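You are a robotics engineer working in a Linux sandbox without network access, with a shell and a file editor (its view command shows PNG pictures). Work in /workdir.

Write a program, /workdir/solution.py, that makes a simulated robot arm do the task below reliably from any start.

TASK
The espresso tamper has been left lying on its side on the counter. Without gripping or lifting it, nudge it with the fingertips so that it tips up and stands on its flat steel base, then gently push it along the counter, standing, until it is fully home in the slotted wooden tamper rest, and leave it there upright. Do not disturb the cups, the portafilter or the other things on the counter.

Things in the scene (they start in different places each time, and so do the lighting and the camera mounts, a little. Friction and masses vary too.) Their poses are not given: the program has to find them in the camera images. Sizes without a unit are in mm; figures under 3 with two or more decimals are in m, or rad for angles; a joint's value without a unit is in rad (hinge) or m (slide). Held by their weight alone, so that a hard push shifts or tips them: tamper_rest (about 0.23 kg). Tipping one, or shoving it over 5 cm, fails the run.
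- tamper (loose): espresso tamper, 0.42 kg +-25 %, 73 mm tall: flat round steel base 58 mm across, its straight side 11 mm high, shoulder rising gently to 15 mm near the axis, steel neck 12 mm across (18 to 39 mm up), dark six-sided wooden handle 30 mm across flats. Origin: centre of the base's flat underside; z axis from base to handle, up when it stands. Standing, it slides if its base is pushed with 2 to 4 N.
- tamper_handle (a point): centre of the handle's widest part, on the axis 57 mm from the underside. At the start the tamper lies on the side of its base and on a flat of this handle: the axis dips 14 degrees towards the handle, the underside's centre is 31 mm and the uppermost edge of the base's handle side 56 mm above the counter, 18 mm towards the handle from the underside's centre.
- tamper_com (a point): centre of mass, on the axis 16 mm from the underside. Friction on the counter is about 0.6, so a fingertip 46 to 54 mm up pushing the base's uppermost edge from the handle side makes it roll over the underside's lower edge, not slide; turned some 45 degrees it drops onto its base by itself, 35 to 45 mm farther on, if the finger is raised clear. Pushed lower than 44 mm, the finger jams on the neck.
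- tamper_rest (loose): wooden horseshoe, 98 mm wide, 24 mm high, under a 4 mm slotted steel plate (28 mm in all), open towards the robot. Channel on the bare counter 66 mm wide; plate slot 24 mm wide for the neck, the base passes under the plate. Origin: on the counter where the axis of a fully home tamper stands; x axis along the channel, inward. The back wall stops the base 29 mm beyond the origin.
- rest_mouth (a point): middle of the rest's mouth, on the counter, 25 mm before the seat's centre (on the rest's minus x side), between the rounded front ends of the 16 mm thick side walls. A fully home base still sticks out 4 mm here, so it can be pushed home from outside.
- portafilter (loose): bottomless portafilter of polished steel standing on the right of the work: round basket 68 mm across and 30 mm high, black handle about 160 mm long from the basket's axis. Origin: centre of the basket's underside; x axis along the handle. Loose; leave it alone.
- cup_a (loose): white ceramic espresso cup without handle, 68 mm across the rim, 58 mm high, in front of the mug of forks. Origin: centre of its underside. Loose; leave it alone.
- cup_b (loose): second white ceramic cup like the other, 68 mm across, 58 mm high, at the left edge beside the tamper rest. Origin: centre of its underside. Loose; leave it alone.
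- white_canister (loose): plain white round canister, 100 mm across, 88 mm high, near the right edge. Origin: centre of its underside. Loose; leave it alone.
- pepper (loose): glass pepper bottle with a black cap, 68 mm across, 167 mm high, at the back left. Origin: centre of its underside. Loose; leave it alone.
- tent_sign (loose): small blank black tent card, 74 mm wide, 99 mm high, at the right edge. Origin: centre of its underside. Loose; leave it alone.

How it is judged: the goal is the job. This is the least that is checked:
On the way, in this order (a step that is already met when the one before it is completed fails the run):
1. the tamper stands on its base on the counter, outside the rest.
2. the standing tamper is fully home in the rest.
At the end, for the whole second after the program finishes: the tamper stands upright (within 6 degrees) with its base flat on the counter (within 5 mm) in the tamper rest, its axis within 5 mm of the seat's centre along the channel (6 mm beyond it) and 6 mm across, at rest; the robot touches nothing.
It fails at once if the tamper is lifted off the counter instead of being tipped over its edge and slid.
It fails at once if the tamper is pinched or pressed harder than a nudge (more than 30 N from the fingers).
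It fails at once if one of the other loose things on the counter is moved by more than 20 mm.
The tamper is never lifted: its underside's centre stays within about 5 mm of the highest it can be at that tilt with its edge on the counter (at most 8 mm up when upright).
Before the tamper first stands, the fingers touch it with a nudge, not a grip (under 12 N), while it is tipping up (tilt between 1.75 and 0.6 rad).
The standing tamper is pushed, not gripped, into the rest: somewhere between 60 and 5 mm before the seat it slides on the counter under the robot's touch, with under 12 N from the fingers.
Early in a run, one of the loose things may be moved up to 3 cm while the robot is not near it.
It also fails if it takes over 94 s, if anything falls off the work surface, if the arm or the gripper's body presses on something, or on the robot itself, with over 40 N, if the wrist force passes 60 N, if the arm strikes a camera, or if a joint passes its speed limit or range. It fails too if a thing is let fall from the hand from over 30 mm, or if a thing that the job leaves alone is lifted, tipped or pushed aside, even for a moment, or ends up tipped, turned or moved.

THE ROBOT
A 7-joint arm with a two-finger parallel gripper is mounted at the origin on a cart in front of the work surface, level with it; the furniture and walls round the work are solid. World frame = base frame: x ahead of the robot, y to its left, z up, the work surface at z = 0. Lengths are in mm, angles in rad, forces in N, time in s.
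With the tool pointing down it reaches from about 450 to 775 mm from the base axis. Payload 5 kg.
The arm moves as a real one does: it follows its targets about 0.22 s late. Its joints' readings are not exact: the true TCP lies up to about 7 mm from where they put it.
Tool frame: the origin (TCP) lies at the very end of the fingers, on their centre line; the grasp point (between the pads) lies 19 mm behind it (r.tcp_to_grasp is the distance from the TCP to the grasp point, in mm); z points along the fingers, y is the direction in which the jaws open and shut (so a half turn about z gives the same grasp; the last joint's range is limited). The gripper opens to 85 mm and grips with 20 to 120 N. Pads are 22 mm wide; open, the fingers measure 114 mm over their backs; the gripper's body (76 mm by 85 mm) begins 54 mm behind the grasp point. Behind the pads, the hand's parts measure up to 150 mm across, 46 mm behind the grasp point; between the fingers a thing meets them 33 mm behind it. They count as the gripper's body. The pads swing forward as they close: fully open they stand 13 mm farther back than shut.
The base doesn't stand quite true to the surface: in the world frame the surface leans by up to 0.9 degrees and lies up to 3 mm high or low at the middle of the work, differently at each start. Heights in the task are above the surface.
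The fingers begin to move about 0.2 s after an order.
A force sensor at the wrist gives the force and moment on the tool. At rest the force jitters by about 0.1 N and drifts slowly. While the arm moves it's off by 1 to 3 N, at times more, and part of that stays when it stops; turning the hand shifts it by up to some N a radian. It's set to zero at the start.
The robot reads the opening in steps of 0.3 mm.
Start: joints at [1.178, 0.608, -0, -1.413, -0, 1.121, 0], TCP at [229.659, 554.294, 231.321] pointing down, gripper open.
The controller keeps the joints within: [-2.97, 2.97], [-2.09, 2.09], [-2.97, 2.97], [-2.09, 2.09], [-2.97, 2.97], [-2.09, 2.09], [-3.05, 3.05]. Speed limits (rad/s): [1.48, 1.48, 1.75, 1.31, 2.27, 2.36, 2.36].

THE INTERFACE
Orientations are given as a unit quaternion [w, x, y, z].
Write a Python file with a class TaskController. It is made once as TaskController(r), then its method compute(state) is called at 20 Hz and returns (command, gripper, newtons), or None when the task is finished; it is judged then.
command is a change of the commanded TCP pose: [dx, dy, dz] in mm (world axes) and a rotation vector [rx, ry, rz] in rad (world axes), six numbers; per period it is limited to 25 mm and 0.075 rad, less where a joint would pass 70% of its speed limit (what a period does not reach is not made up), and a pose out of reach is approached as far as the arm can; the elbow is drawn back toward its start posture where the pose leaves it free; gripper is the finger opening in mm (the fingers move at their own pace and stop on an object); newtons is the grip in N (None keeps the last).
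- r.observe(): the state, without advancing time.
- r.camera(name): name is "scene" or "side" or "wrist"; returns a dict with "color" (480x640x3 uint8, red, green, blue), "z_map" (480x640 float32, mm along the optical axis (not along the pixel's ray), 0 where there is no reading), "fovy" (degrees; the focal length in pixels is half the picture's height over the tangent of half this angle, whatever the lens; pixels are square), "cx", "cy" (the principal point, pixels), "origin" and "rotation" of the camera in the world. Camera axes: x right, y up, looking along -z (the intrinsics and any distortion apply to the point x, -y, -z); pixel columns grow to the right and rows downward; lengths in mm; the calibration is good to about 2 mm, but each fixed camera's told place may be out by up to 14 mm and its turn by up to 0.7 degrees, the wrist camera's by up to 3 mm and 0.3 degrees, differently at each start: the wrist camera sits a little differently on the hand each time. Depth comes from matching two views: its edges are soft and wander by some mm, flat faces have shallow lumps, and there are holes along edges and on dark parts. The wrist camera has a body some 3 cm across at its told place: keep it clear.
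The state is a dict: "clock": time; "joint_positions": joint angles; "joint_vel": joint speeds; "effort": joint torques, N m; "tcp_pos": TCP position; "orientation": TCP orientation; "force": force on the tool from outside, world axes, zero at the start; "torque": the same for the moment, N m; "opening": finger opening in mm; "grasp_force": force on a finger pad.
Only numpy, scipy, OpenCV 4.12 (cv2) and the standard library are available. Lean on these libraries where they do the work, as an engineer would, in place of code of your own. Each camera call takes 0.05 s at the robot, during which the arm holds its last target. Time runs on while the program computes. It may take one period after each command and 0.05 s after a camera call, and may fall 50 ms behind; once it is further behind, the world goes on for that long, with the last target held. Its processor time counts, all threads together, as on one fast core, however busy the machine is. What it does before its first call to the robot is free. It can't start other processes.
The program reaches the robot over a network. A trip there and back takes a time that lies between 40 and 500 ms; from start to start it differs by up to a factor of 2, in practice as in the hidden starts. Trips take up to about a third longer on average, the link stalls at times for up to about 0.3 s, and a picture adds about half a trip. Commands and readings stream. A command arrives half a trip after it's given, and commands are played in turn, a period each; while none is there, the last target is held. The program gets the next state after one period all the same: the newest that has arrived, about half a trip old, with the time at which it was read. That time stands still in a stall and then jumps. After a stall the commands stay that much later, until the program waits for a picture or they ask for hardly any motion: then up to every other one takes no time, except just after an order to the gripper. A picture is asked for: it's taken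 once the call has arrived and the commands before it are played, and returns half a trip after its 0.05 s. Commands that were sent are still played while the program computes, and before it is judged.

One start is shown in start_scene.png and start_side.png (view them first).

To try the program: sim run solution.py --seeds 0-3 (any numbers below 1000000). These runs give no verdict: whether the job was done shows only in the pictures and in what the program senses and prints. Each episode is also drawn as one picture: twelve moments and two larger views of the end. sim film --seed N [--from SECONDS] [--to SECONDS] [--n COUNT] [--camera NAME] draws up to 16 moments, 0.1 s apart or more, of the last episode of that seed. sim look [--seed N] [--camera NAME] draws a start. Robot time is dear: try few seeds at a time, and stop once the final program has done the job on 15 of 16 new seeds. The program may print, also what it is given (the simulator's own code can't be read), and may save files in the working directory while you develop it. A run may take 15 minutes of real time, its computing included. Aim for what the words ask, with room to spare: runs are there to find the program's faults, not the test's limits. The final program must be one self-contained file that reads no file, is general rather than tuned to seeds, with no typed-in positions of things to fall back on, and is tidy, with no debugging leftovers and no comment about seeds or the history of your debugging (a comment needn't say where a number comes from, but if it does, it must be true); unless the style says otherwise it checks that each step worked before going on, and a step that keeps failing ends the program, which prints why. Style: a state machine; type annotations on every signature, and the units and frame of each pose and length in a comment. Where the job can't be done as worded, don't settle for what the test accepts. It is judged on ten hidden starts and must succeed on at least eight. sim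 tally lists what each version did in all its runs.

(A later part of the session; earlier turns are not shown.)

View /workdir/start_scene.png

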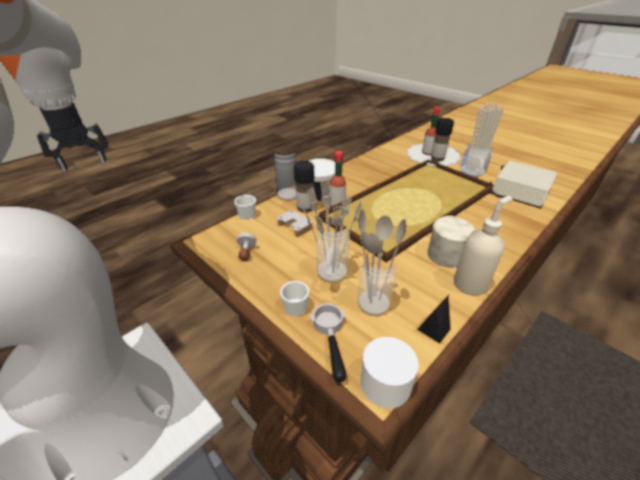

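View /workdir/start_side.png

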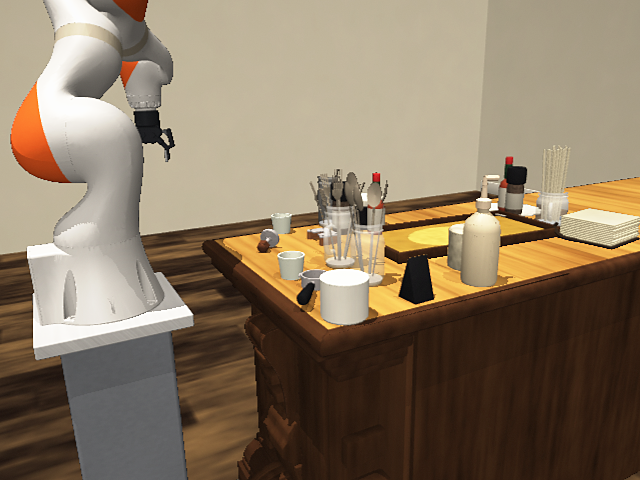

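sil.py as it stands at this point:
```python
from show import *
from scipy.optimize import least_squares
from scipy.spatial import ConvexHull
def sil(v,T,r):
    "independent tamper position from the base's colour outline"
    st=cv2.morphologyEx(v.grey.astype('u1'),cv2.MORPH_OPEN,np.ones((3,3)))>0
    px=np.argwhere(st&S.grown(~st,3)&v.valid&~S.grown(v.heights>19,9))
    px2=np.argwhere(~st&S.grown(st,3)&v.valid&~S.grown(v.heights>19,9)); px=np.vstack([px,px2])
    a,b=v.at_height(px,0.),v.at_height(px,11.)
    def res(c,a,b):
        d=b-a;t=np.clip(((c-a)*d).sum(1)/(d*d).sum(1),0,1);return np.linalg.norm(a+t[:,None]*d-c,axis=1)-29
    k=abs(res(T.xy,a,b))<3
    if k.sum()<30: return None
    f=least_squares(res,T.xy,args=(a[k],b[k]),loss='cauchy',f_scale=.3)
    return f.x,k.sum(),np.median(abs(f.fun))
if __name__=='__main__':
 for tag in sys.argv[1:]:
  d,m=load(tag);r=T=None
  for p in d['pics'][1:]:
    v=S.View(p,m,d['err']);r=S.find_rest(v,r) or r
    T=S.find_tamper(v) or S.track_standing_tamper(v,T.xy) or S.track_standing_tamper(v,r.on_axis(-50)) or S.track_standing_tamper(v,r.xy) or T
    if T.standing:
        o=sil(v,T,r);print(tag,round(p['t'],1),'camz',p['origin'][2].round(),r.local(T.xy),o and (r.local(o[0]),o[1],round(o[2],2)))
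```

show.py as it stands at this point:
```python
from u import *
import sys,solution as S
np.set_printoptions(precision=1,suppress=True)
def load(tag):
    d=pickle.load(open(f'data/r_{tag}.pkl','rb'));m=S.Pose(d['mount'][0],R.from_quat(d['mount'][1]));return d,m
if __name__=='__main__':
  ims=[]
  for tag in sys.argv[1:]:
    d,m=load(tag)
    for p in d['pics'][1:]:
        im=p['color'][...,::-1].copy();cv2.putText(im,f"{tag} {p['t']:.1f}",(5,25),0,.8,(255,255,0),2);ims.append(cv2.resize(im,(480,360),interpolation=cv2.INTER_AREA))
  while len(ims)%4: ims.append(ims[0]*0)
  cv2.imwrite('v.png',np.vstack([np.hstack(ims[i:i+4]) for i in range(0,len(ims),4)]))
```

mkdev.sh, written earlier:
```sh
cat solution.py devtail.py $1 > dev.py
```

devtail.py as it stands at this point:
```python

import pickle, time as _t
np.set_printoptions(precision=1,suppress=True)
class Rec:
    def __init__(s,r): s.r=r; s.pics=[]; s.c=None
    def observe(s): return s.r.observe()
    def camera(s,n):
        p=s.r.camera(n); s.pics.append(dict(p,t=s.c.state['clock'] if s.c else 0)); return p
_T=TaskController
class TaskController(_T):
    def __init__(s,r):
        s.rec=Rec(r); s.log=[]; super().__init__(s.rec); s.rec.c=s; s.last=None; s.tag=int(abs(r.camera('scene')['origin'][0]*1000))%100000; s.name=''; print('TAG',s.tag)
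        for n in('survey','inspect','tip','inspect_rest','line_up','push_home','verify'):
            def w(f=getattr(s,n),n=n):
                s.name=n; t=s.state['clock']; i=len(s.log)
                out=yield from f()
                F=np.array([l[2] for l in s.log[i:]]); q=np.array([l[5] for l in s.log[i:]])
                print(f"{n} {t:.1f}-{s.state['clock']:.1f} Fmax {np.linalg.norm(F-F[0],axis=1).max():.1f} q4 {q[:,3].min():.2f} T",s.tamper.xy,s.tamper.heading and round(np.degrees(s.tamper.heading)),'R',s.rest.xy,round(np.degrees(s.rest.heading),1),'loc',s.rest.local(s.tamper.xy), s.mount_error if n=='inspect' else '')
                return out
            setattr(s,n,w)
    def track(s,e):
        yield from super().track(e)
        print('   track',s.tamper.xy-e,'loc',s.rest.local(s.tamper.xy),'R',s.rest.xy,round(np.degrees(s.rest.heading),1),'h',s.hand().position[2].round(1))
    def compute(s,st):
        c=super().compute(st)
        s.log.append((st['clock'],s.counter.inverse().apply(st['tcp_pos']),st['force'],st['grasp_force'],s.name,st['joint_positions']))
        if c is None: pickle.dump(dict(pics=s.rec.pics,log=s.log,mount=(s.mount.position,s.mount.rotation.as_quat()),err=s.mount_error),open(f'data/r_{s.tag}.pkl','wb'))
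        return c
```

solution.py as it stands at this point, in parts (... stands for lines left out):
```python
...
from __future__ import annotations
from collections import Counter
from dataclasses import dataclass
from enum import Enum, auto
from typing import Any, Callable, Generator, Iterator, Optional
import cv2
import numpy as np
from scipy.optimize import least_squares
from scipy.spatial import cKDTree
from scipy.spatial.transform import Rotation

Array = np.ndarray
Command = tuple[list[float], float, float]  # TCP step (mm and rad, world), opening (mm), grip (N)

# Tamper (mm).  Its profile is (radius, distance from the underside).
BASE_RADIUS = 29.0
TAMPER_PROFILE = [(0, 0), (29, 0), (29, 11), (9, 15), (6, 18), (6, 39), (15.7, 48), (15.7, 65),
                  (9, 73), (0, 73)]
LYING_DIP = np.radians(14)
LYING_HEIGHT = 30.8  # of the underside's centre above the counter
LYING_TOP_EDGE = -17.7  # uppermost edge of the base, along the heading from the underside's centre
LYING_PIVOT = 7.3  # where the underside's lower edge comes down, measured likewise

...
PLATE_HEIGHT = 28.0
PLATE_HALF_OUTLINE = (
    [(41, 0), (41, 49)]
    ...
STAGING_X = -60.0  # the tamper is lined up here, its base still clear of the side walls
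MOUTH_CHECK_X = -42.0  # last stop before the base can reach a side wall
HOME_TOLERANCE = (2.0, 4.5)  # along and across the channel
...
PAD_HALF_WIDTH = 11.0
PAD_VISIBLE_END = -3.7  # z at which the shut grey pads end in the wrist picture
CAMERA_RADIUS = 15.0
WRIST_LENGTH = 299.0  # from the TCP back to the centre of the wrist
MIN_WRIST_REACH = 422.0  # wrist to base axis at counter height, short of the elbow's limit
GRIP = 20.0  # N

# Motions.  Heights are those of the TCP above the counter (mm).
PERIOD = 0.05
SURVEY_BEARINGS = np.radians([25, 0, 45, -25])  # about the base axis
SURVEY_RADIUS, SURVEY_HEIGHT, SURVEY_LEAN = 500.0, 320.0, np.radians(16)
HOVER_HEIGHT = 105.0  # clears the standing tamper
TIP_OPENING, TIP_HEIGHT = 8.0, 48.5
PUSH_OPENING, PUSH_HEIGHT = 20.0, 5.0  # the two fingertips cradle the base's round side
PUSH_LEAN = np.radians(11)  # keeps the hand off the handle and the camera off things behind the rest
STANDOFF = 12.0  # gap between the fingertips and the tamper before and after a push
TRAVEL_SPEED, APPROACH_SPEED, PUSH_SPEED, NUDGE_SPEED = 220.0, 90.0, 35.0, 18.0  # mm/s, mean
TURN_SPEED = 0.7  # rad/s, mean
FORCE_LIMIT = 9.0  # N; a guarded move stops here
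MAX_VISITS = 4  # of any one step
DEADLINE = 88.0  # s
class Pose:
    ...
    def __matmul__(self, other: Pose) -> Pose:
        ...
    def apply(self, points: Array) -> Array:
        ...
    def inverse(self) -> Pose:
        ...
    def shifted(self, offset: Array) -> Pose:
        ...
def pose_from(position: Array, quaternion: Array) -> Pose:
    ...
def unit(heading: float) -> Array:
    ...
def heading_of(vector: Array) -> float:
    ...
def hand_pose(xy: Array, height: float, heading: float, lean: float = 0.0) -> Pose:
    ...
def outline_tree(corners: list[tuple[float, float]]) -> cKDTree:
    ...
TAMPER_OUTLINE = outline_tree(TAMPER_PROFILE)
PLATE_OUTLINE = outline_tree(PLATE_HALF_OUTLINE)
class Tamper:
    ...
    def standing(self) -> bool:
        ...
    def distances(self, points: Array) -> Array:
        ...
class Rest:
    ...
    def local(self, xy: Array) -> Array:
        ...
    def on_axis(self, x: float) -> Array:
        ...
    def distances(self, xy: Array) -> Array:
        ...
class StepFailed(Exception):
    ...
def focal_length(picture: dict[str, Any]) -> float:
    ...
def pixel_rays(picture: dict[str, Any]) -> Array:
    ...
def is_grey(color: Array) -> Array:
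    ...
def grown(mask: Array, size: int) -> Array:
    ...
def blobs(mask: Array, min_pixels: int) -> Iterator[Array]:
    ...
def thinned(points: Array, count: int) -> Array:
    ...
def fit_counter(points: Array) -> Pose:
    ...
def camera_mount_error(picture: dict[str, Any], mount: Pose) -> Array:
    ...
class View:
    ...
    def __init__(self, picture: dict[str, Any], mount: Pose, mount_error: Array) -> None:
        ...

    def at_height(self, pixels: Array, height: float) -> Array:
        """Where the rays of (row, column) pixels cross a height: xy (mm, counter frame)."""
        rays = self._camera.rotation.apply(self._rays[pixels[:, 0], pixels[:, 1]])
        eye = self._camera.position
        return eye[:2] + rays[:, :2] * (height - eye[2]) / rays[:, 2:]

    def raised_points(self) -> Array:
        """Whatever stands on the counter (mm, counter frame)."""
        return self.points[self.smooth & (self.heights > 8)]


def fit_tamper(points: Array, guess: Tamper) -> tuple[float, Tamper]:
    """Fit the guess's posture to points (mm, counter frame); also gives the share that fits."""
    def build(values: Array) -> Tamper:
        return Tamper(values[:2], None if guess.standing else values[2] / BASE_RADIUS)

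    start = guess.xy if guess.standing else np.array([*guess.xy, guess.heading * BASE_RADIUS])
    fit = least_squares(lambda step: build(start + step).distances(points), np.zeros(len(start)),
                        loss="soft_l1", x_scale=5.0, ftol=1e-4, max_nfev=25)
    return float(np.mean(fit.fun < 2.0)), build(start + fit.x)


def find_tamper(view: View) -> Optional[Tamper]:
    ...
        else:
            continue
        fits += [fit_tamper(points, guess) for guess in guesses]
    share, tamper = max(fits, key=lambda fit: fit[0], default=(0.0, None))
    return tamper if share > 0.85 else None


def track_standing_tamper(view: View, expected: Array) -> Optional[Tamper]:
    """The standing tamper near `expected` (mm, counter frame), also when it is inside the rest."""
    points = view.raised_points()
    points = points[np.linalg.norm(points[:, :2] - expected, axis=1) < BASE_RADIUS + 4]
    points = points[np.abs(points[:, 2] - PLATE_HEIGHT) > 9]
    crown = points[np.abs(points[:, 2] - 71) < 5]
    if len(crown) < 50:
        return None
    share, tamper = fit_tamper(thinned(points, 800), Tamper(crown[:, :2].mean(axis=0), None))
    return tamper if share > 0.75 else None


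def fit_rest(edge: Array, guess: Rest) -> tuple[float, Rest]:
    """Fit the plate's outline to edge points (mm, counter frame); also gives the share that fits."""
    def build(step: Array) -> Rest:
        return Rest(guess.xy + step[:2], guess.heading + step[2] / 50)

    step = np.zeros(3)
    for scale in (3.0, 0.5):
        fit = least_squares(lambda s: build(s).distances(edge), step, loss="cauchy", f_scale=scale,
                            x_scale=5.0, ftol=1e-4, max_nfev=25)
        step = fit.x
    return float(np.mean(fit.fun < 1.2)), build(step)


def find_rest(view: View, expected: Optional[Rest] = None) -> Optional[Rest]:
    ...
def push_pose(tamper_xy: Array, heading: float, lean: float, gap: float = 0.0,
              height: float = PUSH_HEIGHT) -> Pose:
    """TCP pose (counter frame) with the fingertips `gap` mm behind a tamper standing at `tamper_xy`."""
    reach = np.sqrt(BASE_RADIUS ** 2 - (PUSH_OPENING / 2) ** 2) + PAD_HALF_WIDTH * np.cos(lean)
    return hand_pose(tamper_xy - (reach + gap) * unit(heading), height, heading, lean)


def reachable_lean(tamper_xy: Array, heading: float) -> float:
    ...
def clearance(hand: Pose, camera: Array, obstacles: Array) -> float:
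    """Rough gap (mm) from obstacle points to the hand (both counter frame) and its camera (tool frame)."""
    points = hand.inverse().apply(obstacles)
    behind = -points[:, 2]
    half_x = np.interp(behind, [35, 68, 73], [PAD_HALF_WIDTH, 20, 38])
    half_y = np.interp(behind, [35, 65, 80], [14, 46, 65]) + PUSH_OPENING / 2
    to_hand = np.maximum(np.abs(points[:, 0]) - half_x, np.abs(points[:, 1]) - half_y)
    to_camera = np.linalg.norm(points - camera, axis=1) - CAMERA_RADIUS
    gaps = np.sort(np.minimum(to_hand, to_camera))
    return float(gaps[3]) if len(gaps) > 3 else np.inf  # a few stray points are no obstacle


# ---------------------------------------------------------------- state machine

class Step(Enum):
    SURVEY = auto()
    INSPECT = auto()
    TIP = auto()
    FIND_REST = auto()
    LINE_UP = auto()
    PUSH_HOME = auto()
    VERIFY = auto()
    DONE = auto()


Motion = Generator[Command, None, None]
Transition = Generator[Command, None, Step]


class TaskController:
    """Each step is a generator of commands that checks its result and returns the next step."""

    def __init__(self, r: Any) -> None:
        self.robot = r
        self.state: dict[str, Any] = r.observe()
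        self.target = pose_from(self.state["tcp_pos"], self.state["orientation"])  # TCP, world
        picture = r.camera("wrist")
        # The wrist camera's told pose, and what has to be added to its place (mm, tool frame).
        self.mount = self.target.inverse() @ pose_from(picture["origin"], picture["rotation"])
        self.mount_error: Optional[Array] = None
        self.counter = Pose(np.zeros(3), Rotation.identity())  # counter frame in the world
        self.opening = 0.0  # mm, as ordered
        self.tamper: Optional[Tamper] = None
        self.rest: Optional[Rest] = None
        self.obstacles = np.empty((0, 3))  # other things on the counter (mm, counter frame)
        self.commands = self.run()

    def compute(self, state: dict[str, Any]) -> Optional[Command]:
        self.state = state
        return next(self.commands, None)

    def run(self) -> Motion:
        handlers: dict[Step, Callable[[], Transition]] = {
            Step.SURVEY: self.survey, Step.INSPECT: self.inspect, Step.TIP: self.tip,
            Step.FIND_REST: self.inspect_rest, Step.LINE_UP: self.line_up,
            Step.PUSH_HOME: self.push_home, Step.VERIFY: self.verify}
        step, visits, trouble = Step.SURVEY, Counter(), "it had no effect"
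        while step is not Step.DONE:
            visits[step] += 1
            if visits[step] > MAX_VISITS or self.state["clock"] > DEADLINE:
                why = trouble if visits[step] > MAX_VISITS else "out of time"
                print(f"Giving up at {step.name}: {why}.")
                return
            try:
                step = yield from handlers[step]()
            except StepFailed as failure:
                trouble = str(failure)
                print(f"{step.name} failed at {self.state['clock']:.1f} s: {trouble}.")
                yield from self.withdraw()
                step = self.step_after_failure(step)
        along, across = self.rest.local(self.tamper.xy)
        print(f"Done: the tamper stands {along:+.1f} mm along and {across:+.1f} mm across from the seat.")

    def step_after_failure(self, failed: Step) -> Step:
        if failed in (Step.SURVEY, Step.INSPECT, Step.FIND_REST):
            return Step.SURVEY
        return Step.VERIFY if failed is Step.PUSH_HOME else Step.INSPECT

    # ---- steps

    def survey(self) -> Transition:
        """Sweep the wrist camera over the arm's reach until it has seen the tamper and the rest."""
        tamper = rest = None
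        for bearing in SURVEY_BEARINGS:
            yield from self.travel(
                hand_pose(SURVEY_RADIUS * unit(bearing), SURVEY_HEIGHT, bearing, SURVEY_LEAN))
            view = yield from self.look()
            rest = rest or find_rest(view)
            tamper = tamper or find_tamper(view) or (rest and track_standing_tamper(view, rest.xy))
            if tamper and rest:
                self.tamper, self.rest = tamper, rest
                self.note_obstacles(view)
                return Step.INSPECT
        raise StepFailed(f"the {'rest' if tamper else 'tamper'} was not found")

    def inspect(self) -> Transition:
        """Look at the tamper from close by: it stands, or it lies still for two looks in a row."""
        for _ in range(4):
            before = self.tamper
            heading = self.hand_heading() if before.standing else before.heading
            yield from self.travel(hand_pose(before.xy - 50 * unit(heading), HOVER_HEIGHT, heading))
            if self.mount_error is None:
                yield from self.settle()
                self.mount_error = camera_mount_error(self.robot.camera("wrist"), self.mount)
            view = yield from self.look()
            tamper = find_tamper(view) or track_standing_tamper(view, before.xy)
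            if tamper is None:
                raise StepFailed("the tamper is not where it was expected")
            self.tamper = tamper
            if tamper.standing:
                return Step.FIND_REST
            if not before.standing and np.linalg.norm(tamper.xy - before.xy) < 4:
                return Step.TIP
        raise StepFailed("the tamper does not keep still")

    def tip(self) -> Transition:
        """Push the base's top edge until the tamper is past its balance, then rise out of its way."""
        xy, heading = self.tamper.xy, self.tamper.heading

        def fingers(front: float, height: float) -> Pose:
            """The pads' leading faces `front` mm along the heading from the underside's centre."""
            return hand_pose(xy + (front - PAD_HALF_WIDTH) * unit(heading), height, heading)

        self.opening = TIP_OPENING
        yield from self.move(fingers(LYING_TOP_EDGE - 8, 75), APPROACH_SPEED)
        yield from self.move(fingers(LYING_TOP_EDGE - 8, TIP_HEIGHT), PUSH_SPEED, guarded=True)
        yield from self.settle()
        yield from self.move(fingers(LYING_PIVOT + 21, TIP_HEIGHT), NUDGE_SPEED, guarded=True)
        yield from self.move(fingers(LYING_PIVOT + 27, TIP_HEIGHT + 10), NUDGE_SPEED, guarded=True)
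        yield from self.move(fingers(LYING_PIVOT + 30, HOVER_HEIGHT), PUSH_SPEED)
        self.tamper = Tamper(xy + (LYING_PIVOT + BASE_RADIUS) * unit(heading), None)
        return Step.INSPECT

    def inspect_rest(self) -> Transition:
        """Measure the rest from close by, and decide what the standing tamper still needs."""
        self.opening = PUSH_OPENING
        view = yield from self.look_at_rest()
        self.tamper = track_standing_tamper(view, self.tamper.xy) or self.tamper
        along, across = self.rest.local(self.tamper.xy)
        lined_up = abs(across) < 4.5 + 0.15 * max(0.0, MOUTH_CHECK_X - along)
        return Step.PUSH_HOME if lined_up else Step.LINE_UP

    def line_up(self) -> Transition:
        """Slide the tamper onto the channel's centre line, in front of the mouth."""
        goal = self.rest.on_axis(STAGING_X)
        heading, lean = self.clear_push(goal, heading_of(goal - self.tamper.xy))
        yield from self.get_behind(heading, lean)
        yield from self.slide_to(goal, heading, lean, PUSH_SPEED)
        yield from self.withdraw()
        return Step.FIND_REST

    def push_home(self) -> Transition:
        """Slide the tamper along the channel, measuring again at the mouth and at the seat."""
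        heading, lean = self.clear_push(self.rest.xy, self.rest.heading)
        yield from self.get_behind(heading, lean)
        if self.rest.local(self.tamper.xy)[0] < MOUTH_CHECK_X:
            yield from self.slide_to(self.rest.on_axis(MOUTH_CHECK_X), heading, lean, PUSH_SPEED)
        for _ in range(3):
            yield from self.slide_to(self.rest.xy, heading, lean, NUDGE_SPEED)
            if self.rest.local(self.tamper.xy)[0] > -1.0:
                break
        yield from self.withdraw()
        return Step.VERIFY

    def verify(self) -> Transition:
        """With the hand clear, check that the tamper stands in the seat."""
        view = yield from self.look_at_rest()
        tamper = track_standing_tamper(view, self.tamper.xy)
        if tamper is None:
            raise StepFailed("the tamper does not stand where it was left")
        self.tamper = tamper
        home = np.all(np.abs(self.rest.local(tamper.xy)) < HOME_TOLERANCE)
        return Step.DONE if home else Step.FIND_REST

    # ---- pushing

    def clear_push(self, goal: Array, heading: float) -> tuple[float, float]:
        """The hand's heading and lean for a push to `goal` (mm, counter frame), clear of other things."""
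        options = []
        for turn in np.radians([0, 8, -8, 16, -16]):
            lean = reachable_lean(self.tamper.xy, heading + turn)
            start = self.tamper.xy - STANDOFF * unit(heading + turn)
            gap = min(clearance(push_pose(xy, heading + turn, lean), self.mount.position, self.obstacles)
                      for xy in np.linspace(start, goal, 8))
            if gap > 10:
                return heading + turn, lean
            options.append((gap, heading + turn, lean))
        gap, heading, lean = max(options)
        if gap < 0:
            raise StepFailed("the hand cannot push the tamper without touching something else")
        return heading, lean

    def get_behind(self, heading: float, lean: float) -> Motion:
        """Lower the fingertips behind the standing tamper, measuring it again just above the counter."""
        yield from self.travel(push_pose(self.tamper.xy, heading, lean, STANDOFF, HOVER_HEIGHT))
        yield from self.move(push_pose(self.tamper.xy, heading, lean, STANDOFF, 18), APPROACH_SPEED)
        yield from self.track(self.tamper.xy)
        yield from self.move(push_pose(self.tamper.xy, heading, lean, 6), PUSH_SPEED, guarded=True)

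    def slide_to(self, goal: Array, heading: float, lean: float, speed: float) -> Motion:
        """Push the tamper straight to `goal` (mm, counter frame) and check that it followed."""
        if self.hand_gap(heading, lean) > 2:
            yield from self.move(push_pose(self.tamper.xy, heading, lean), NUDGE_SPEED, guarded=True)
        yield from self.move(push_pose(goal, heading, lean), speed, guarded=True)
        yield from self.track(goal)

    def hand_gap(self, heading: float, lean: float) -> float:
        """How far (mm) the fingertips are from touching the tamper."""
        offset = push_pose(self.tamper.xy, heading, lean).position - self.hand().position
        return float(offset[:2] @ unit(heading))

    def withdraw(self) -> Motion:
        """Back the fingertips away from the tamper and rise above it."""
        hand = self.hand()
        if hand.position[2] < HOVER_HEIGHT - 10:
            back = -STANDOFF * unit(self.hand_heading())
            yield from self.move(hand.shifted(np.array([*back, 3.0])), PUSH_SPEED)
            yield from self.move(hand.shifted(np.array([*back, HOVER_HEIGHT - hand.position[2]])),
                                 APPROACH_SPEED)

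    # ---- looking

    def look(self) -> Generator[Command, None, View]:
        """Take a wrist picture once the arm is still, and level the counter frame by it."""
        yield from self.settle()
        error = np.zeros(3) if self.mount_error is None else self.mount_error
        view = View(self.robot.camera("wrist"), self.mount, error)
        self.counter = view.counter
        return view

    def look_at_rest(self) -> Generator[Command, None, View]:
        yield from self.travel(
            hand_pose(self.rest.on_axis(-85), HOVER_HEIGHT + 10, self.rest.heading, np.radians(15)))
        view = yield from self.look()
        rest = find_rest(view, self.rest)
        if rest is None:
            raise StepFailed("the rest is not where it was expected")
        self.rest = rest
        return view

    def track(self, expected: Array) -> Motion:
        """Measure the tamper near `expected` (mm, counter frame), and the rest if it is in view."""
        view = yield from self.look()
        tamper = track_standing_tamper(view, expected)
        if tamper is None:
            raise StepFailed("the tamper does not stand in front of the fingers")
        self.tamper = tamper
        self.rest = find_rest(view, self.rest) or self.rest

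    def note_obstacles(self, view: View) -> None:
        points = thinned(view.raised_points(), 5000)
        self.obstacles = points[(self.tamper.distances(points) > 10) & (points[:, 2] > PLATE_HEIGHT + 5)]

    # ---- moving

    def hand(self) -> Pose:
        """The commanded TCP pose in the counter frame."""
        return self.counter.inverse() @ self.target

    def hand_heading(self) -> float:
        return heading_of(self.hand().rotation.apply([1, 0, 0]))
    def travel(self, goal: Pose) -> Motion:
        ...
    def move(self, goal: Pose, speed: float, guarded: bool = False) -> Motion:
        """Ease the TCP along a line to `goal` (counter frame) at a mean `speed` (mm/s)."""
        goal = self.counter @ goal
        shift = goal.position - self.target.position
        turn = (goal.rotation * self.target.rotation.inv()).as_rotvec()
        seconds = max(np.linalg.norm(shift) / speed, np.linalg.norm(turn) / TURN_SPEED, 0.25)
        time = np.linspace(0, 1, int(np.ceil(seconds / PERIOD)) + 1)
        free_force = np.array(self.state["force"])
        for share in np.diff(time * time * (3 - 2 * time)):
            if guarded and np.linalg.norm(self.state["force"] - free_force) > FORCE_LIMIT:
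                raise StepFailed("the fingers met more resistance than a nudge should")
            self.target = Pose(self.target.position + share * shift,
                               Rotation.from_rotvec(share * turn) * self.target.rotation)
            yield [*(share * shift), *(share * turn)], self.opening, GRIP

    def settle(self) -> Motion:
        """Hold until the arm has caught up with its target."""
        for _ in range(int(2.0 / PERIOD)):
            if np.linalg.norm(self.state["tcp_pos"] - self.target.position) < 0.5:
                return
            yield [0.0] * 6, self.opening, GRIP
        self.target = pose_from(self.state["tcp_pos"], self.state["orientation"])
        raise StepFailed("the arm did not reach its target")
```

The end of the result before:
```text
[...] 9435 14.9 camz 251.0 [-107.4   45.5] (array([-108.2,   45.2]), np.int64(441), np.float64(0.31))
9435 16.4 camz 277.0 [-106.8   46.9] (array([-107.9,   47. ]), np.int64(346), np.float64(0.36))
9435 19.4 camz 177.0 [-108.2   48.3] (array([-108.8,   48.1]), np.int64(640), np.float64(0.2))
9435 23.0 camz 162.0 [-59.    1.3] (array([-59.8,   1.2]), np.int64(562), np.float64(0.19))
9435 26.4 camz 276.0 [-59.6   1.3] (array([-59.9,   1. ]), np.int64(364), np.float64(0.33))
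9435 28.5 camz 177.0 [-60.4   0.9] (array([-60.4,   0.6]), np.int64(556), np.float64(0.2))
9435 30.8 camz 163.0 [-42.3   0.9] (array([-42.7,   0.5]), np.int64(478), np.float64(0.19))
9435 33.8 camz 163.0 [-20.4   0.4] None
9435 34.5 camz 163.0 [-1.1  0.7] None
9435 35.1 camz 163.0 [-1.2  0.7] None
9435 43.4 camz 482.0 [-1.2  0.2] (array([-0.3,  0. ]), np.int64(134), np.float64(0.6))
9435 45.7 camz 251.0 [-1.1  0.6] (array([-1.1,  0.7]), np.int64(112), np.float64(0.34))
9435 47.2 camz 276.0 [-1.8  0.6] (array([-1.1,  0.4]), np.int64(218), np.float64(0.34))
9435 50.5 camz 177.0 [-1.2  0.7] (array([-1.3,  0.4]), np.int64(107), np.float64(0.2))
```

```bash
cd /workdir; cat > m.py <<'E'
from sil import *
Q=[];C=[]
for tag in(82054,9435):
  d,m=load(tag);r=T=None
  for p in d['pics'][1:]:
    v=S.View(p,m,d['err']);r=S.find_rest(v,r) or r
    T=S.find_tamper(v) or S.track_standing_tamper(v,T.xy) or S.track_standing_tamper(v,r.on_axis(-50)) or T
    if T.standing and p['t']<32:
        o=sil(v,T,r);P=v.raised_points();q=np.c_[np.linalg.norm(P[:,:2]-o[0],axis=1),P[:,2]];Q.append(q[q[:,0]<33])
Q=np.vstack(Q)
for a in range(0,18): k=(abs(Q[:,0]-a-.5)<.5)&(Q[:,1]>62);print(a+.5,k.sum(),np.median(Q[k,1]).round(1))
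for a in range(8,30,2): k=(abs(Q[:,0]-a-.5)<.5)&(Q[:,1]<20);print(a+.5,k.sum(),np.median(Q[k,1]).round(1))
E
python3 m.py 2>/dev/null
```

```text
0.5 803 73.1
1.5 2462 73.0
2.5 4039 73.0
3.5 5680 73.0
4.5 7318 73.0
5.5 8808 72.9
6.5 10377 72.7
7.5 11891 72.5
8.5 13364 72.3
9.5 14750 72.0
10.5 15540 71.6
11.5 15841 70.9
12.5 15396 70.0
13.5 12438 69.1
14.5 8602 67.5
15.5 3836 66.2
16.5 796 65.9
17.5 31 65.7
8.5 71 16.7
10.5 99 15.1
12.5 208 14.5
14.5 1195 14.1
16.5 3176 13.8
18.5 4805 13.5
20.5 6317 13.2
22.5 7791 12.9
24.5 8910 12.5
26.5 9836 12.2
28.5 733 11.5
```

```bash
cd /workdir; python3 - <<'E'
s=open('solution.py').read()
def rep(a,b):
    global s
    assert s.count(a)==1,a
    s=s.replace(a,b)
def between(a,b,new):
    global s
    i=s.index(a);j=s.index(b,i) if b else len(s);s=s[:i]+new+s[j:]
between('TAMPER_PROFILE =','LYING_DIP','''TAMPER_PROFILE = [(0, 0), (29, 0), (29, 11), (27, 12), (10, 15), (6, 18), (6, 39), (15.7, 48),
                  (15.7, 66), (13.5, 69.1), (10.5, 71.7), (5, 73), (0, 73)]
''')
between('PUSH_OPENING, PUSH_HEIGHT','\n\n\n# ---','''PUSH_OPENING, PUSH_HEIGHT = 20.0, 4.5  # the two fingertips cradle the base's round side
PUSH_REACH = 37.0  # mm from the TCP to the axis of a cradled tamper
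PUSH_CLIMB = 0.014  # mm per mm; sinking fingers would clamp the base to the counter by friction
PUSH_LEAN = np.radians(11)  # keeps the hand off the handle and the camera off things behind the rest
STANDOFF = 12.0  # mm between the fingertips and the tamper before and after a push
TRAVEL_SPEED, APPROACH_SPEED, PUSH_SPEED, NUDGE_SPEED = 140.0, 80.0, 32.0, 18.0  # mm/s, mean
YAW_SPEED, LEAN_SPEED = 0.7, 0.4  # rad/s, mean
FORCE_LIMIT = 8.0  # N; a guarded move stops here
MAX_VISITS = 4  # of any one step
DEADLINE = 78.0  # s; no step is begun later''')
between('def track_standing_tamper','def fit_rest','''def track_standing_tamper(view: View, expected: Array) -> Optional[Tamper]:
    """The standing tamper near `expected` (mm, counter frame), also when it is inside the rest."""
    points = view.points[view.smooth & (view.heights > 8) & (np.abs(view.heights - PLATE_HEIGHT) > 9)]
    crown = points[(np.abs(points[:, 2] - 71) < 5) & (np.linalg.norm(points[:, :2] - expected, axis=1) < 50)]
    if len(crown) < 50:
        return None
    centre = crown[:, :2].mean(axis=0)
    points = points[np.linalg.norm(points[:, :2] - centre, axis=1) < BASE_RADIUS + 3]
    share, tamper = fit_tamper(thinned(points, 800), Tamper(centre, None))
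    return tamper if share > 0.8 else None


''')
between('\n    def raised_points','\n\ndef fit_tamper','')
rep('''    reach = np.sqrt(BASE_RADIUS ** 2 - (PUSH_OPENING / 2) ** 2) + PAD_HALF_WIDTH * np.cos(lean)
    return hand_pose(tamper_xy - (reach + gap)''','''    return hand_pose(tamper_xy - (PUSH_REACH + gap)''')
rep('''                self.note_obstacles(view)
''','')
rep('''            if tamper.standing:
                return Step.FIND_REST
''','''            if tamper.standing:
                self.note_obstacles(view)
                return Step.FIND_REST
''')
rep('''self.tamper.xy) or self.tamper
''','''self.tamper.xy) or self.tamper
        self.note_obstacles(view)
''')
rep("self.slide_to(goal, heading, lean, PUSH_SPEED)","self.slide_to(goal, PUSH_SPEED)")
rep("self.rest.on_axis(MOUTH_CHECK_X), heading, lean, PUSH_SPEED)","self.rest.on_axis(MOUTH_CHECK_X), NUDGE_SPEED)")
rep("self.slide_to(self.rest.xy, heading, lean, NUDGE_SPEED)","self.slide_to(self.rest.xy, NUDGE_SPEED)")
rep("[0] > -1.0:","[0] > -0.7:")
between('    def get_behind','    def withdraw','''    def get_behind(self, heading: float, lean: float) -> Motion:
        """Bring the fingertips down behind the standing tamper, measure it again, and close up to it."""
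        yield from self.travel(push_pose(self.tamper.xy, heading, lean, STANDOFF, HOVER_HEIGHT))
        yield from self.move(push_pose(self.tamper.xy, heading, lean, STANDOFF, 18), APPROACH_SPEED)
        yield from self.track(self.tamper.xy)
        yield from self.move(push_pose(self.tamper.xy, heading, lean, 7), NUDGE_SPEED, guarded=True)
        yield from self.move(push_pose(self.tamper.xy, heading, lean), NUDGE_SPEED, guarded=True)

    def slide_to(self, goal: Array, speed: float) -> Motion:
        """Push the cradled tamper straight to `goal` (mm, counter frame) and check that it followed."""
        shift = goal - self.tamper.xy
        climb = PUSH_CLIMB * np.linalg.norm(shift)
        yield from self.move(self.hand().shifted(np.array([*shift, climb])), speed, guarded=True)
        yield from self.track(goal)
        if np.linalg.norm(self.tamper.xy - goal) > 8:
            raise StepFailed("the tamper slipped off the fingertips")

''')
between('    def note_obstacles','    # ---- moving','''    def note_obstacles(self, view: View) -> None:
        """Remember whatever, apart from the standing tamper, is taller than the rest."""
        points = thinned(view.points[view.valid & (view.heights > PLATE_HEIGHT + 6)], 2000)
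        others = np.linalg.norm(points[:, :2] - self.tamper.xy, axis=1) > 50
        self.obstacles = np.vstack([self.obstacles, points[others]])

''')
rep('''        seconds = max(np.linalg.norm(shift) / speed, np.linalg.norm(turn) / TURN_SPEED, 0.25)
''','''        seconds = max(np.linalg.norm(shift) / speed + np.linalg.norm(turn[:2]) / LEAN_SPEED,
                      abs(turn[2]) / YAW_SPEED, 0.3)
''')
between('    def settle',None,'''    def settle(self) -> Motion:
        """Hold until the arm has caught up with its target, or has stopped just short of it."""
        for _ in range(int(2.5 / PERIOD)):
            miss = np.linalg.norm(self.state["tcp_pos"] - self.target.position)
            if miss < 0.6:
                return
            yield [0.0] * 6, self.opening, GRIP
        # Steps that the arm's controller cut short are not made up: carry on from where the arm is.
        self.target = pose_from(self.state["tcp_pos"], self.state["orientation"])
        if miss > 10:
            raise StepFailed("the arm did not reach its target")
''')
open('solution.py','w').write(s)
s=open('devtail.py').read()
s=s.replace("    def track(s,e):","""    def clear_push(s,g,h):
        a,l=super().clear_push(g,h)
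        print('   push',round(np.degrees(h)),'hand',round(np.degrees(a)),'lean',round(np.degrees(l)),'gap',round(min(999,min(clearance(push_pose(xy,a,l),s.mount.position,s.obstacles) for xy in np.linspace(s.tamper.xy-12*unit(a),g,8))),1));return a,l
    def track(s,e):""").replace("'h',s.hand().position[2].round(1))","'h',s.hand().position[2].round(1),'F',s.state['force'])").replace(":.1f} q4",":.1f} pad {max(l[3] for l in s.log[i:]):.1f} q4")
open('devtail.py','w').write(s)
E
sh mkdev.sh; sim run dev.py --seeds 0-3
```

```text
seed 0: ran (42.55 s, 0.14 s of it while the program computed)
  peaks (forces smoothed over 0.04 s; joint_speed as a share of its limit): {'wrist_N': 3.48, 'joint_speed': 0.37}
  printed:
    TAG 82054
    survey 0.3-4.5 Fmax 2.5 pad 0.0 q4 -1.88 T [505.4 296.6] 23 R [643.3 195.5] -13.4 loc [-157.5   66.6] 
    inspect 4.5-7.5 Fmax 2.1 pad 0.0 q4 -1.88 T [505.3 298.2] 23 R [643.3 195.5] -13.4 loc [-158.    68.1] [ 2.1 -1.2  0.1]
    tip 7.5-14.8 Fmax 2.6 pad 0.8 q4 -1.73 T [538.6 312.7] None R [643.3 195.5] -13.4 loc [-128.9   89.9] 
    inspect 14.8-15.8 Fmax 2.1 pad 0.0 q4 -1.61 T [537.7 311. ] None R [643.3 195.5] -13.4 loc [-129.4   88. ] [ 2.1 -1.2  0.1]
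    inspect_rest 15.8-17.9 Fmax 2.3 pad 0.0 q4 -1.72 T [538.3 311.3] None R [644.8 196.8] -13.6 loc [-130.6   86.2] 
       push -64 hand -48 lean 11 gap 17.2
       track [-1.4  0.2] loc [-132.    86.1] R [644.8 196.8] -13.6 h 19.4 F [ 0.1 -1.   0.2]
       track [0.  0.4] loc [-60.1   0.4] R [644.8 196.8] -13.6 h 5.3 F [-0.4  0.6 -1.2]
    line_up 17.9-28.2 Fmax 3.1 pad 1.3 q4 -1.72 T [586.5 211.3] None R [644.8 196.8] -13.6 loc [-60.1   0.4] 
    inspect_rest 28.2-29.8 Fmax 2.8 pad 0.0 q4 -1.72 T [587.4 212.4] None R [644.8 196.5] -13.8 loc [-59.5   1.8] 
       push -14 hand -14 lean 11 gap 65.7
       track [-0.6 -1.2] loc [-59.8   0.5] R [644.8 196.5] -13.8 h 18.3 F [ 0.5 -0.5  0.1]
       track [-0.9  0.3] loc [-42.4   1.4] R [644.  195.4] -13.8 h 4.8 F [-1.8 -0.1 -0.5]
       track [ 0.  -0.2] loc [-0.6  0.2] R [644.5 194.9] -13.7 h 5.5 F [-1.6  0.  -1.3]
    push_home 29.8-40.0 Fmax 3.6 pad 1.4 q4 -1.73 T [644.  195.2] None R [644.5 194.9] -13.7 loc [-0.6  0.2] 
    verify 40.0-41.0 Fmax 1.9 pad 0.0 q4 -1.72 T [645.  196.7] None R [644.8 196.6] -13.7 loc [0.2 0.1] 
    Done: the tamper stands +0.2 mm along and +0.1 mm across from the seat.
seed 1: ran (41.99 s, 0.17 s of it while the program computed)
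  peaks (forces smoothed over 0.04 s; joint_speed as a share of its limit): {'wrist_N': 2.84, 'joint_speed': 0.49}
  printed:
    TAG 9435
    survey 0.5-4.7 Fmax 2.7 pad 0.0 q4 -1.88 T [486.7 196.9] 15 R [632.1 176.5] 6.3 loc [-142.2   36.3] 
    inspect 4.7-7.9 Fmax 3.4 pad 0.0 q4 -1.92 T [488.9 196.2] 15 R [632.1 176.5] 6.3 loc [-140.1   35.4] [ 1.6  1.8 -0.1]
    tip 7.9-15.4 Fmax 2.7 pad 2.5 q4 -1.90 T [524.  205.4] None R [632.1 176.5] 6.3 loc [-104.2   40.7] 
    inspect 15.4-16.4 Fmax 2.0 pad 0.0 q4 -1.78 T [522.3 207.1] None R [632.1 176.5] 6.3 loc [-105.7   42.5] [ 1.6  1.8 -0.1]
    inspect_rest 16.4-18.4 Fmax 1.7 pad 0.0 q4 -1.83 T [522.1 207.5] None R [634.3 174.1] 6.3 loc [-107.9   45.4] 
       push -37 hand -37 lean 11 gap 71.5
       track [-0.9  0.7] loc [-108.7   46.3] R [634.3 174.1] 6.3 h 18.7 F [-0.7  0.6  0.2]
       track [-0.5  0.3] loc [-59.1  -0.1] R [632.9 174. ] 5.9 h 5.3 F [-1.8  1.3 -1.4]
    line_up 18.4-27.5 Fmax 3.2 pad 1.1 q4 -1.84 T [574.1 167.8] None R [632.9 174. ] 5.9 loc [-59.1  -0.1] 
    inspect_rest 27.5-29.0 Fmax 2.3 pad 0.0 q4 -1.83 T [575.2 167.5] None R [634.2 173.9] 6.3 loc [-59.4   0.1] 
       push 6 hand 6 lean 11 gap 115.1
       track [-0.5 -0.3] loc [-59.9  -0.1] R [634.2 173.9] 6.3 h 18.3 F [-0.5  0.2  0.2]
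       track [-0.6  0.1] loc [-41.6   0.6] R [633.4 173.3] 6.2 h 4.9 F [-2.5 -0.4 -0.8]
       track [-0.1 -0. ] loc [-0.4  0.2] R [633.7 173.1] 6.4 h 5.7 F [-2.2 -0.1 -1.2]
    push_home 29.0-39.2 Fmax 3.8 pad 1.2 q4 -1.84 T [633.3 173.3] None R [633.7 173.1] 6.4 loc [-0.4  0.2] 
    verify 39.2-40.3 Fmax 3.0 pad 0.0 q4 -1.83 T [633.9 173.9] None R [634.3 174. ] 6.3 loc [-0.4 -0.1] 
    Done: the tamper stands -0.4 mm along and -0.1 mm across from the seat.
seed 2: ran (35.43 s, 0.28 s of it while the program computed)
  peaks (forces smoothed over 0.04 s; joint_speed as a share of its limit): {'wrist_N': 2.06, 'joint_speed': 0.33}
  printed:
    TAG 72977
    survey 0.4-4.5 Fmax 2.7 pad 0.0 q4 -1.88 T [486.2 260.8] -46 R [641.8 222.9] -11.9 loc [-160.1    4.9] 
    inspect 4.5-7.8 Fmax 2.9 pad 0.0 q4 -1.88 T [485. 264.] -46 R [641.8 222.9] -11.9 loc [-161.9    7.8] [ 2.7 -0.6 -0.7]
    tip 7.8-15.1 Fmax 2.0 pad 0.6 q4 -1.72 T [510.2 237.9] None R [641.8 222.9] -11.9 loc [-131.9  -12.6] 
    inspect 15.1-16.1 Fmax 1.8 pad 0.0 q4 -1.69 T [509.6 237.6] None R [641.8 222.9] -11.9 loc [-132.4  -13. ] [ 2.7 -0.6 -0.7]
    inspect_rest 16.1-18.1 Fmax 2.4 pad 0.0 q4 -1.70 T [510.4 237.9] None R [642.6 225.1] -12.0 loc [-132.   -14.9] 
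       push -12 hand -12 lean 11 gap 61.5
       track [-0.9 -0.2] loc [-132.8  -15.3] R [642.6 225.1] -12.0 h 18.1 F [-0.  -0.3 -0.1]
       track [-0.8 -0.2] loc [-42.2   0.2] R [642.  224.6] -12.0 h 6.1 F [-1.6 -0.  -1.1]
       track [-0.3  0.3] loc [-0.7  0.5] R [642.3 224.3] -11.8 h 6.8 F [-2.1 -0.1 -0.2]
    push_home 18.1-32.8 Fmax 2.9 pad 0.9 q4 -1.91 T [641.7 224.9] None R [642.3 224.3] -11.8 loc [-0.7  0.5] 
    verify 32.8-33.8 Fmax 2.7 pad 0.0 q4 -1.69 T [642.4 225.7] None R [642.6 225.3] -11.8 loc [-0.3  0.4] 
    Done: the tamper stands -0.3 mm along and +0.4 mm across from the seat.
seed 3: ran (37.58 s, 0.13 s of it while the program computed)
  peaks (forces smoothed over 0.04 s; joint_speed as a share of its limit): {'wrist_N': 2.54, 'joint_speed': 0.34}
  printed:
    TAG 77311
    survey 0.5-4.7 Fmax 2.5 pad 0.0 q4 -1.88 T [478.3 211.6] -18 R [652.9 242.5] 9.1 loc [-177.2   -2.9] 
    inspect 4.7-7.8 Fmax 2.5 pad 0.0 q4 -1.92 T [477.  212.3] -16 R [652.9 242.5] 9.1 loc [-178.5   -2.1] [-0.  -0.2  0.9]
    tip 7.8-15.3 Fmax 2.2 pad 2.6 q4 -1.90 T [511.8 202.1] None R [652.9 242.5] 9.1 loc [-145.7  -17.6] 
    inspect 15.3-16.3 Fmax 2.3 pad 0.0 q4 -1.82 T [512.1 206.6] None R [652.9 242.5] 9.1 loc [-144.7  -13.2] [-0.  -0.2  0.9]
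    inspect_rest 16.3-18.5 Fmax 2.3 pad 0.0 q4 -1.83 T [512.2 207.2] None R [653.6 241.8] 9.1 loc [-145.2  -11.9] 
       push 9 hand 9 lean 11 gap 51.6
       track [-0.7 -1.4] loc [-146.1  -13.1] R [653.6 241.8] 9.1 h 18.3 F [ 0.2 -0.4  0.1]
       track [-1.2 -0.7] loc [-42.4  -0. ] R [652.9 241.1] 8.9 h 6.5 F [-2.1 -0.5 -0.4]
       track [-0.5  0.2] loc [-1.  1.] R [653.5 240.4] 8.9 h 7.2 F [-2.  -0.5 -0.5]
       track [0.  0.5] loc [0.1 0.6] R [653.6 240.4] 8.9 h 7.2 F [-2.   0.1 -0.3]
    push_home 18.5-34.8 Fmax 3.2 pad 1.1 q4 -2.01 T [653.6 241. ] None R [653.6 240.4] 8.9 loc [0.1 0.6] 
    verify 34.8-35.9 Fmax 1.6 pad 0.0 q4 -1.74 T [654.5 242. ] None R [653.6 241.7] 8.9 loc [0.9 0.2] 
    Done: the tamper stands +0.9 mm along and +0.2 mm across from the seat.
seed 0 drawn, picture: /workdir/pics/film_22_0.png
seed 1 drawn, picture: /workdir/pics/film_22_1.png
seed 2 drawn, picture: /workdir/pics/film_22_2.png
seed 3 drawn, picture: /workdir/pics/film_22_3.png
4 run
```

```bash
cd /workdir; sim film --seed 3 --from 10.3 --to 15 --n 16 --camera wrist; python3 -c "
from show import *
np.set_printoptions(precision=2,suppress=True,linewidth=170)
d,m=load(77311)
for l in d['log'][::2]:
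  if 10.3<l[0]<15.3: print(round(l[0],2),l[1],l[2],round(l[3],2))
"; ls -t pics | head -3
```

```text
picture: /workdir/pics/part_0_3.png
10.33 [441.75 222.5   48.6 ] [ 0.08 -0.3  -0.27] 0.0
10.43 [441.77 222.51  48.54] [-0.29 -0.21 -0.29] 0.0
10.53 [441.86 222.49  48.52] [-0.31 -0.21 -0.22] 0.0
10.63 [442.24 222.33  48.51] [-0.44 -0.16 -0.37] 0.0
10.73 [442.84 222.2   48.53] [ 0.17 -0.28 -0.59] 0.0
10.82 [443.59 222.    48.51] [-0.44 -0.08 -0.08] 0.0
10.93 [444.8  221.62  48.51] [-0.16 -0.35 -0.01] 0.0
11.03 [446.12 221.22  48.49] [-0.35 -0.26 -0.35] 0.0
11.12 [447.56 220.86  48.5 ] [-0.    0.15 -0.66] 0.0
11.23 [449.38 220.27  48.47] [-1.45 -0.06  0.54] 0.52
11.33 [451.29 219.72  48.48] [-1.37  0.04  0.22] 0.51
11.43 [453.4  219.15  48.51] [-1.12  0.15  0.35] 0.46
11.53 [455.4  218.57  48.49] [-1.26  0.16  0.21] 0.44
11.63 [457.91 217.81  48.5 ] [-0.96 -0.3   0.46] 0.41
11.73 [460.32 217.12  48.48] [-0.87  0.25 -0.06] 0.46
11.83 [462.77 216.41  48.5 ] [-1.24 -0.08  0.29] 0.6
11.93 [465.29 215.69  48.51] [-0.27  0.25  0.88] 0.63
12.03 [467.81 214.96  48.5 ] [-0.84 -0.12  0.42] 0.6
12.12 [470.15 214.28  48.52] [-0.78  0.02  1.04] 0.54
12.23 [472.87 213.46  48.51] [-1.   -0.54  0.97] 0.45
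12.33 [475.36 212.74  48.53] [-0.46 -0.47  0.14] 0.28
12.43 [477.7  212.05  48.48] [-0.63 -0.16 -0.55] 0.17
12.53 [480.02 211.37  48.48] [-0.57 -0.35 -0.14] 0.13
12.63 [482.22 210.74  48.5 ] [-0.04 -0.25 -0.38] 0.09
12.73 [484.27 210.14  48.47] [-0.12 -0.   -0.43] 0.05
12.83 [486.17 209.6   48.49] [-0.44 -0.55 -0.31] 0.02
12.93 [487.87 209.09  48.48] [ 0.26  0.26 -0.62] 0.0
13.03 [489.45 208.65  48.51] [ 0.09 -0.29 -0.28] 0.0
13.12 [490.62 208.3   48.5 ] [ 2.04 -1.05 -0.84] 2.64
13.23 [491.87 207.93  48.53] [ 0.24 -0.61 -0.22] 0.3
13.32 [492.62 207.75  48.53] [ 0.33 -0.24 -0.02] 0.32
13.43 [493.17 207.54  48.54] [ 0.89 -0.42 -0.57] 0.33
13.53 [493.56 207.42  48.78] [ 0.34 -0.35 -1.39] 0.35
13.63 [494.18 207.28  49.59] [ 0.64 -0.18 -0.69] 0.32
13.72 [494.94 207.06  50.88] [ 0.22 -0.33 -1.22] 0.32
13.82 [496.02 206.72  52.71] [ 0.76 -1.04 -0.5 ] 0.33
13.93 [497.27 206.4   54.81] [ 0.26 -0.33 -0.66] 0.34
14.03 [498.21 206.1   56.38] [ 0.05 -0.13 -0.48] 0.36
14.13 [498.88 205.94  57.64] [ 0.16 -0.07 -0.84] 0.36
14.23 [499.22 205.82  58.67] [ 0.71 -0.45 -1.08] 0.36
14.33 [499.4  205.72  60.11] [ 0.77 -0.14 -0.3 ] 0.34
14.43 [499.6  205.69  62.22] [ 1.17  0.   -0.49] 0.33
14.53 [499.79 205.64  64.78] [ 0.79  0.23 -0.87] 0.34
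14.63 [500.01 205.6   68.44] [ 0.55 -0.65 -0.57] 0.35
14.73 [500.28 205.52  72.37] [0.35 0.06 0.05] 0.36
14.83 [500.57 205.45  76.67] [ 0.15 -1.13 -0.09] 0.38
14.93 [500.88 205.35  81.15] [ 0.22 -0.78  0.05] 0.39
15.03 [501.06 205.26  85.58] [-0.5  -0.72 -1.05] 0.0
15.13 [501.33 205.21  89.93] [0.03 0.2  0.04] 0.0
15.23 [501.58 205.13  93.97] [-0.89 -0.77 -0.46] 0.0
part_0_3.png
film_22_3.png
film_22_2.png
```

View /workdir/pics/part_0_3.png

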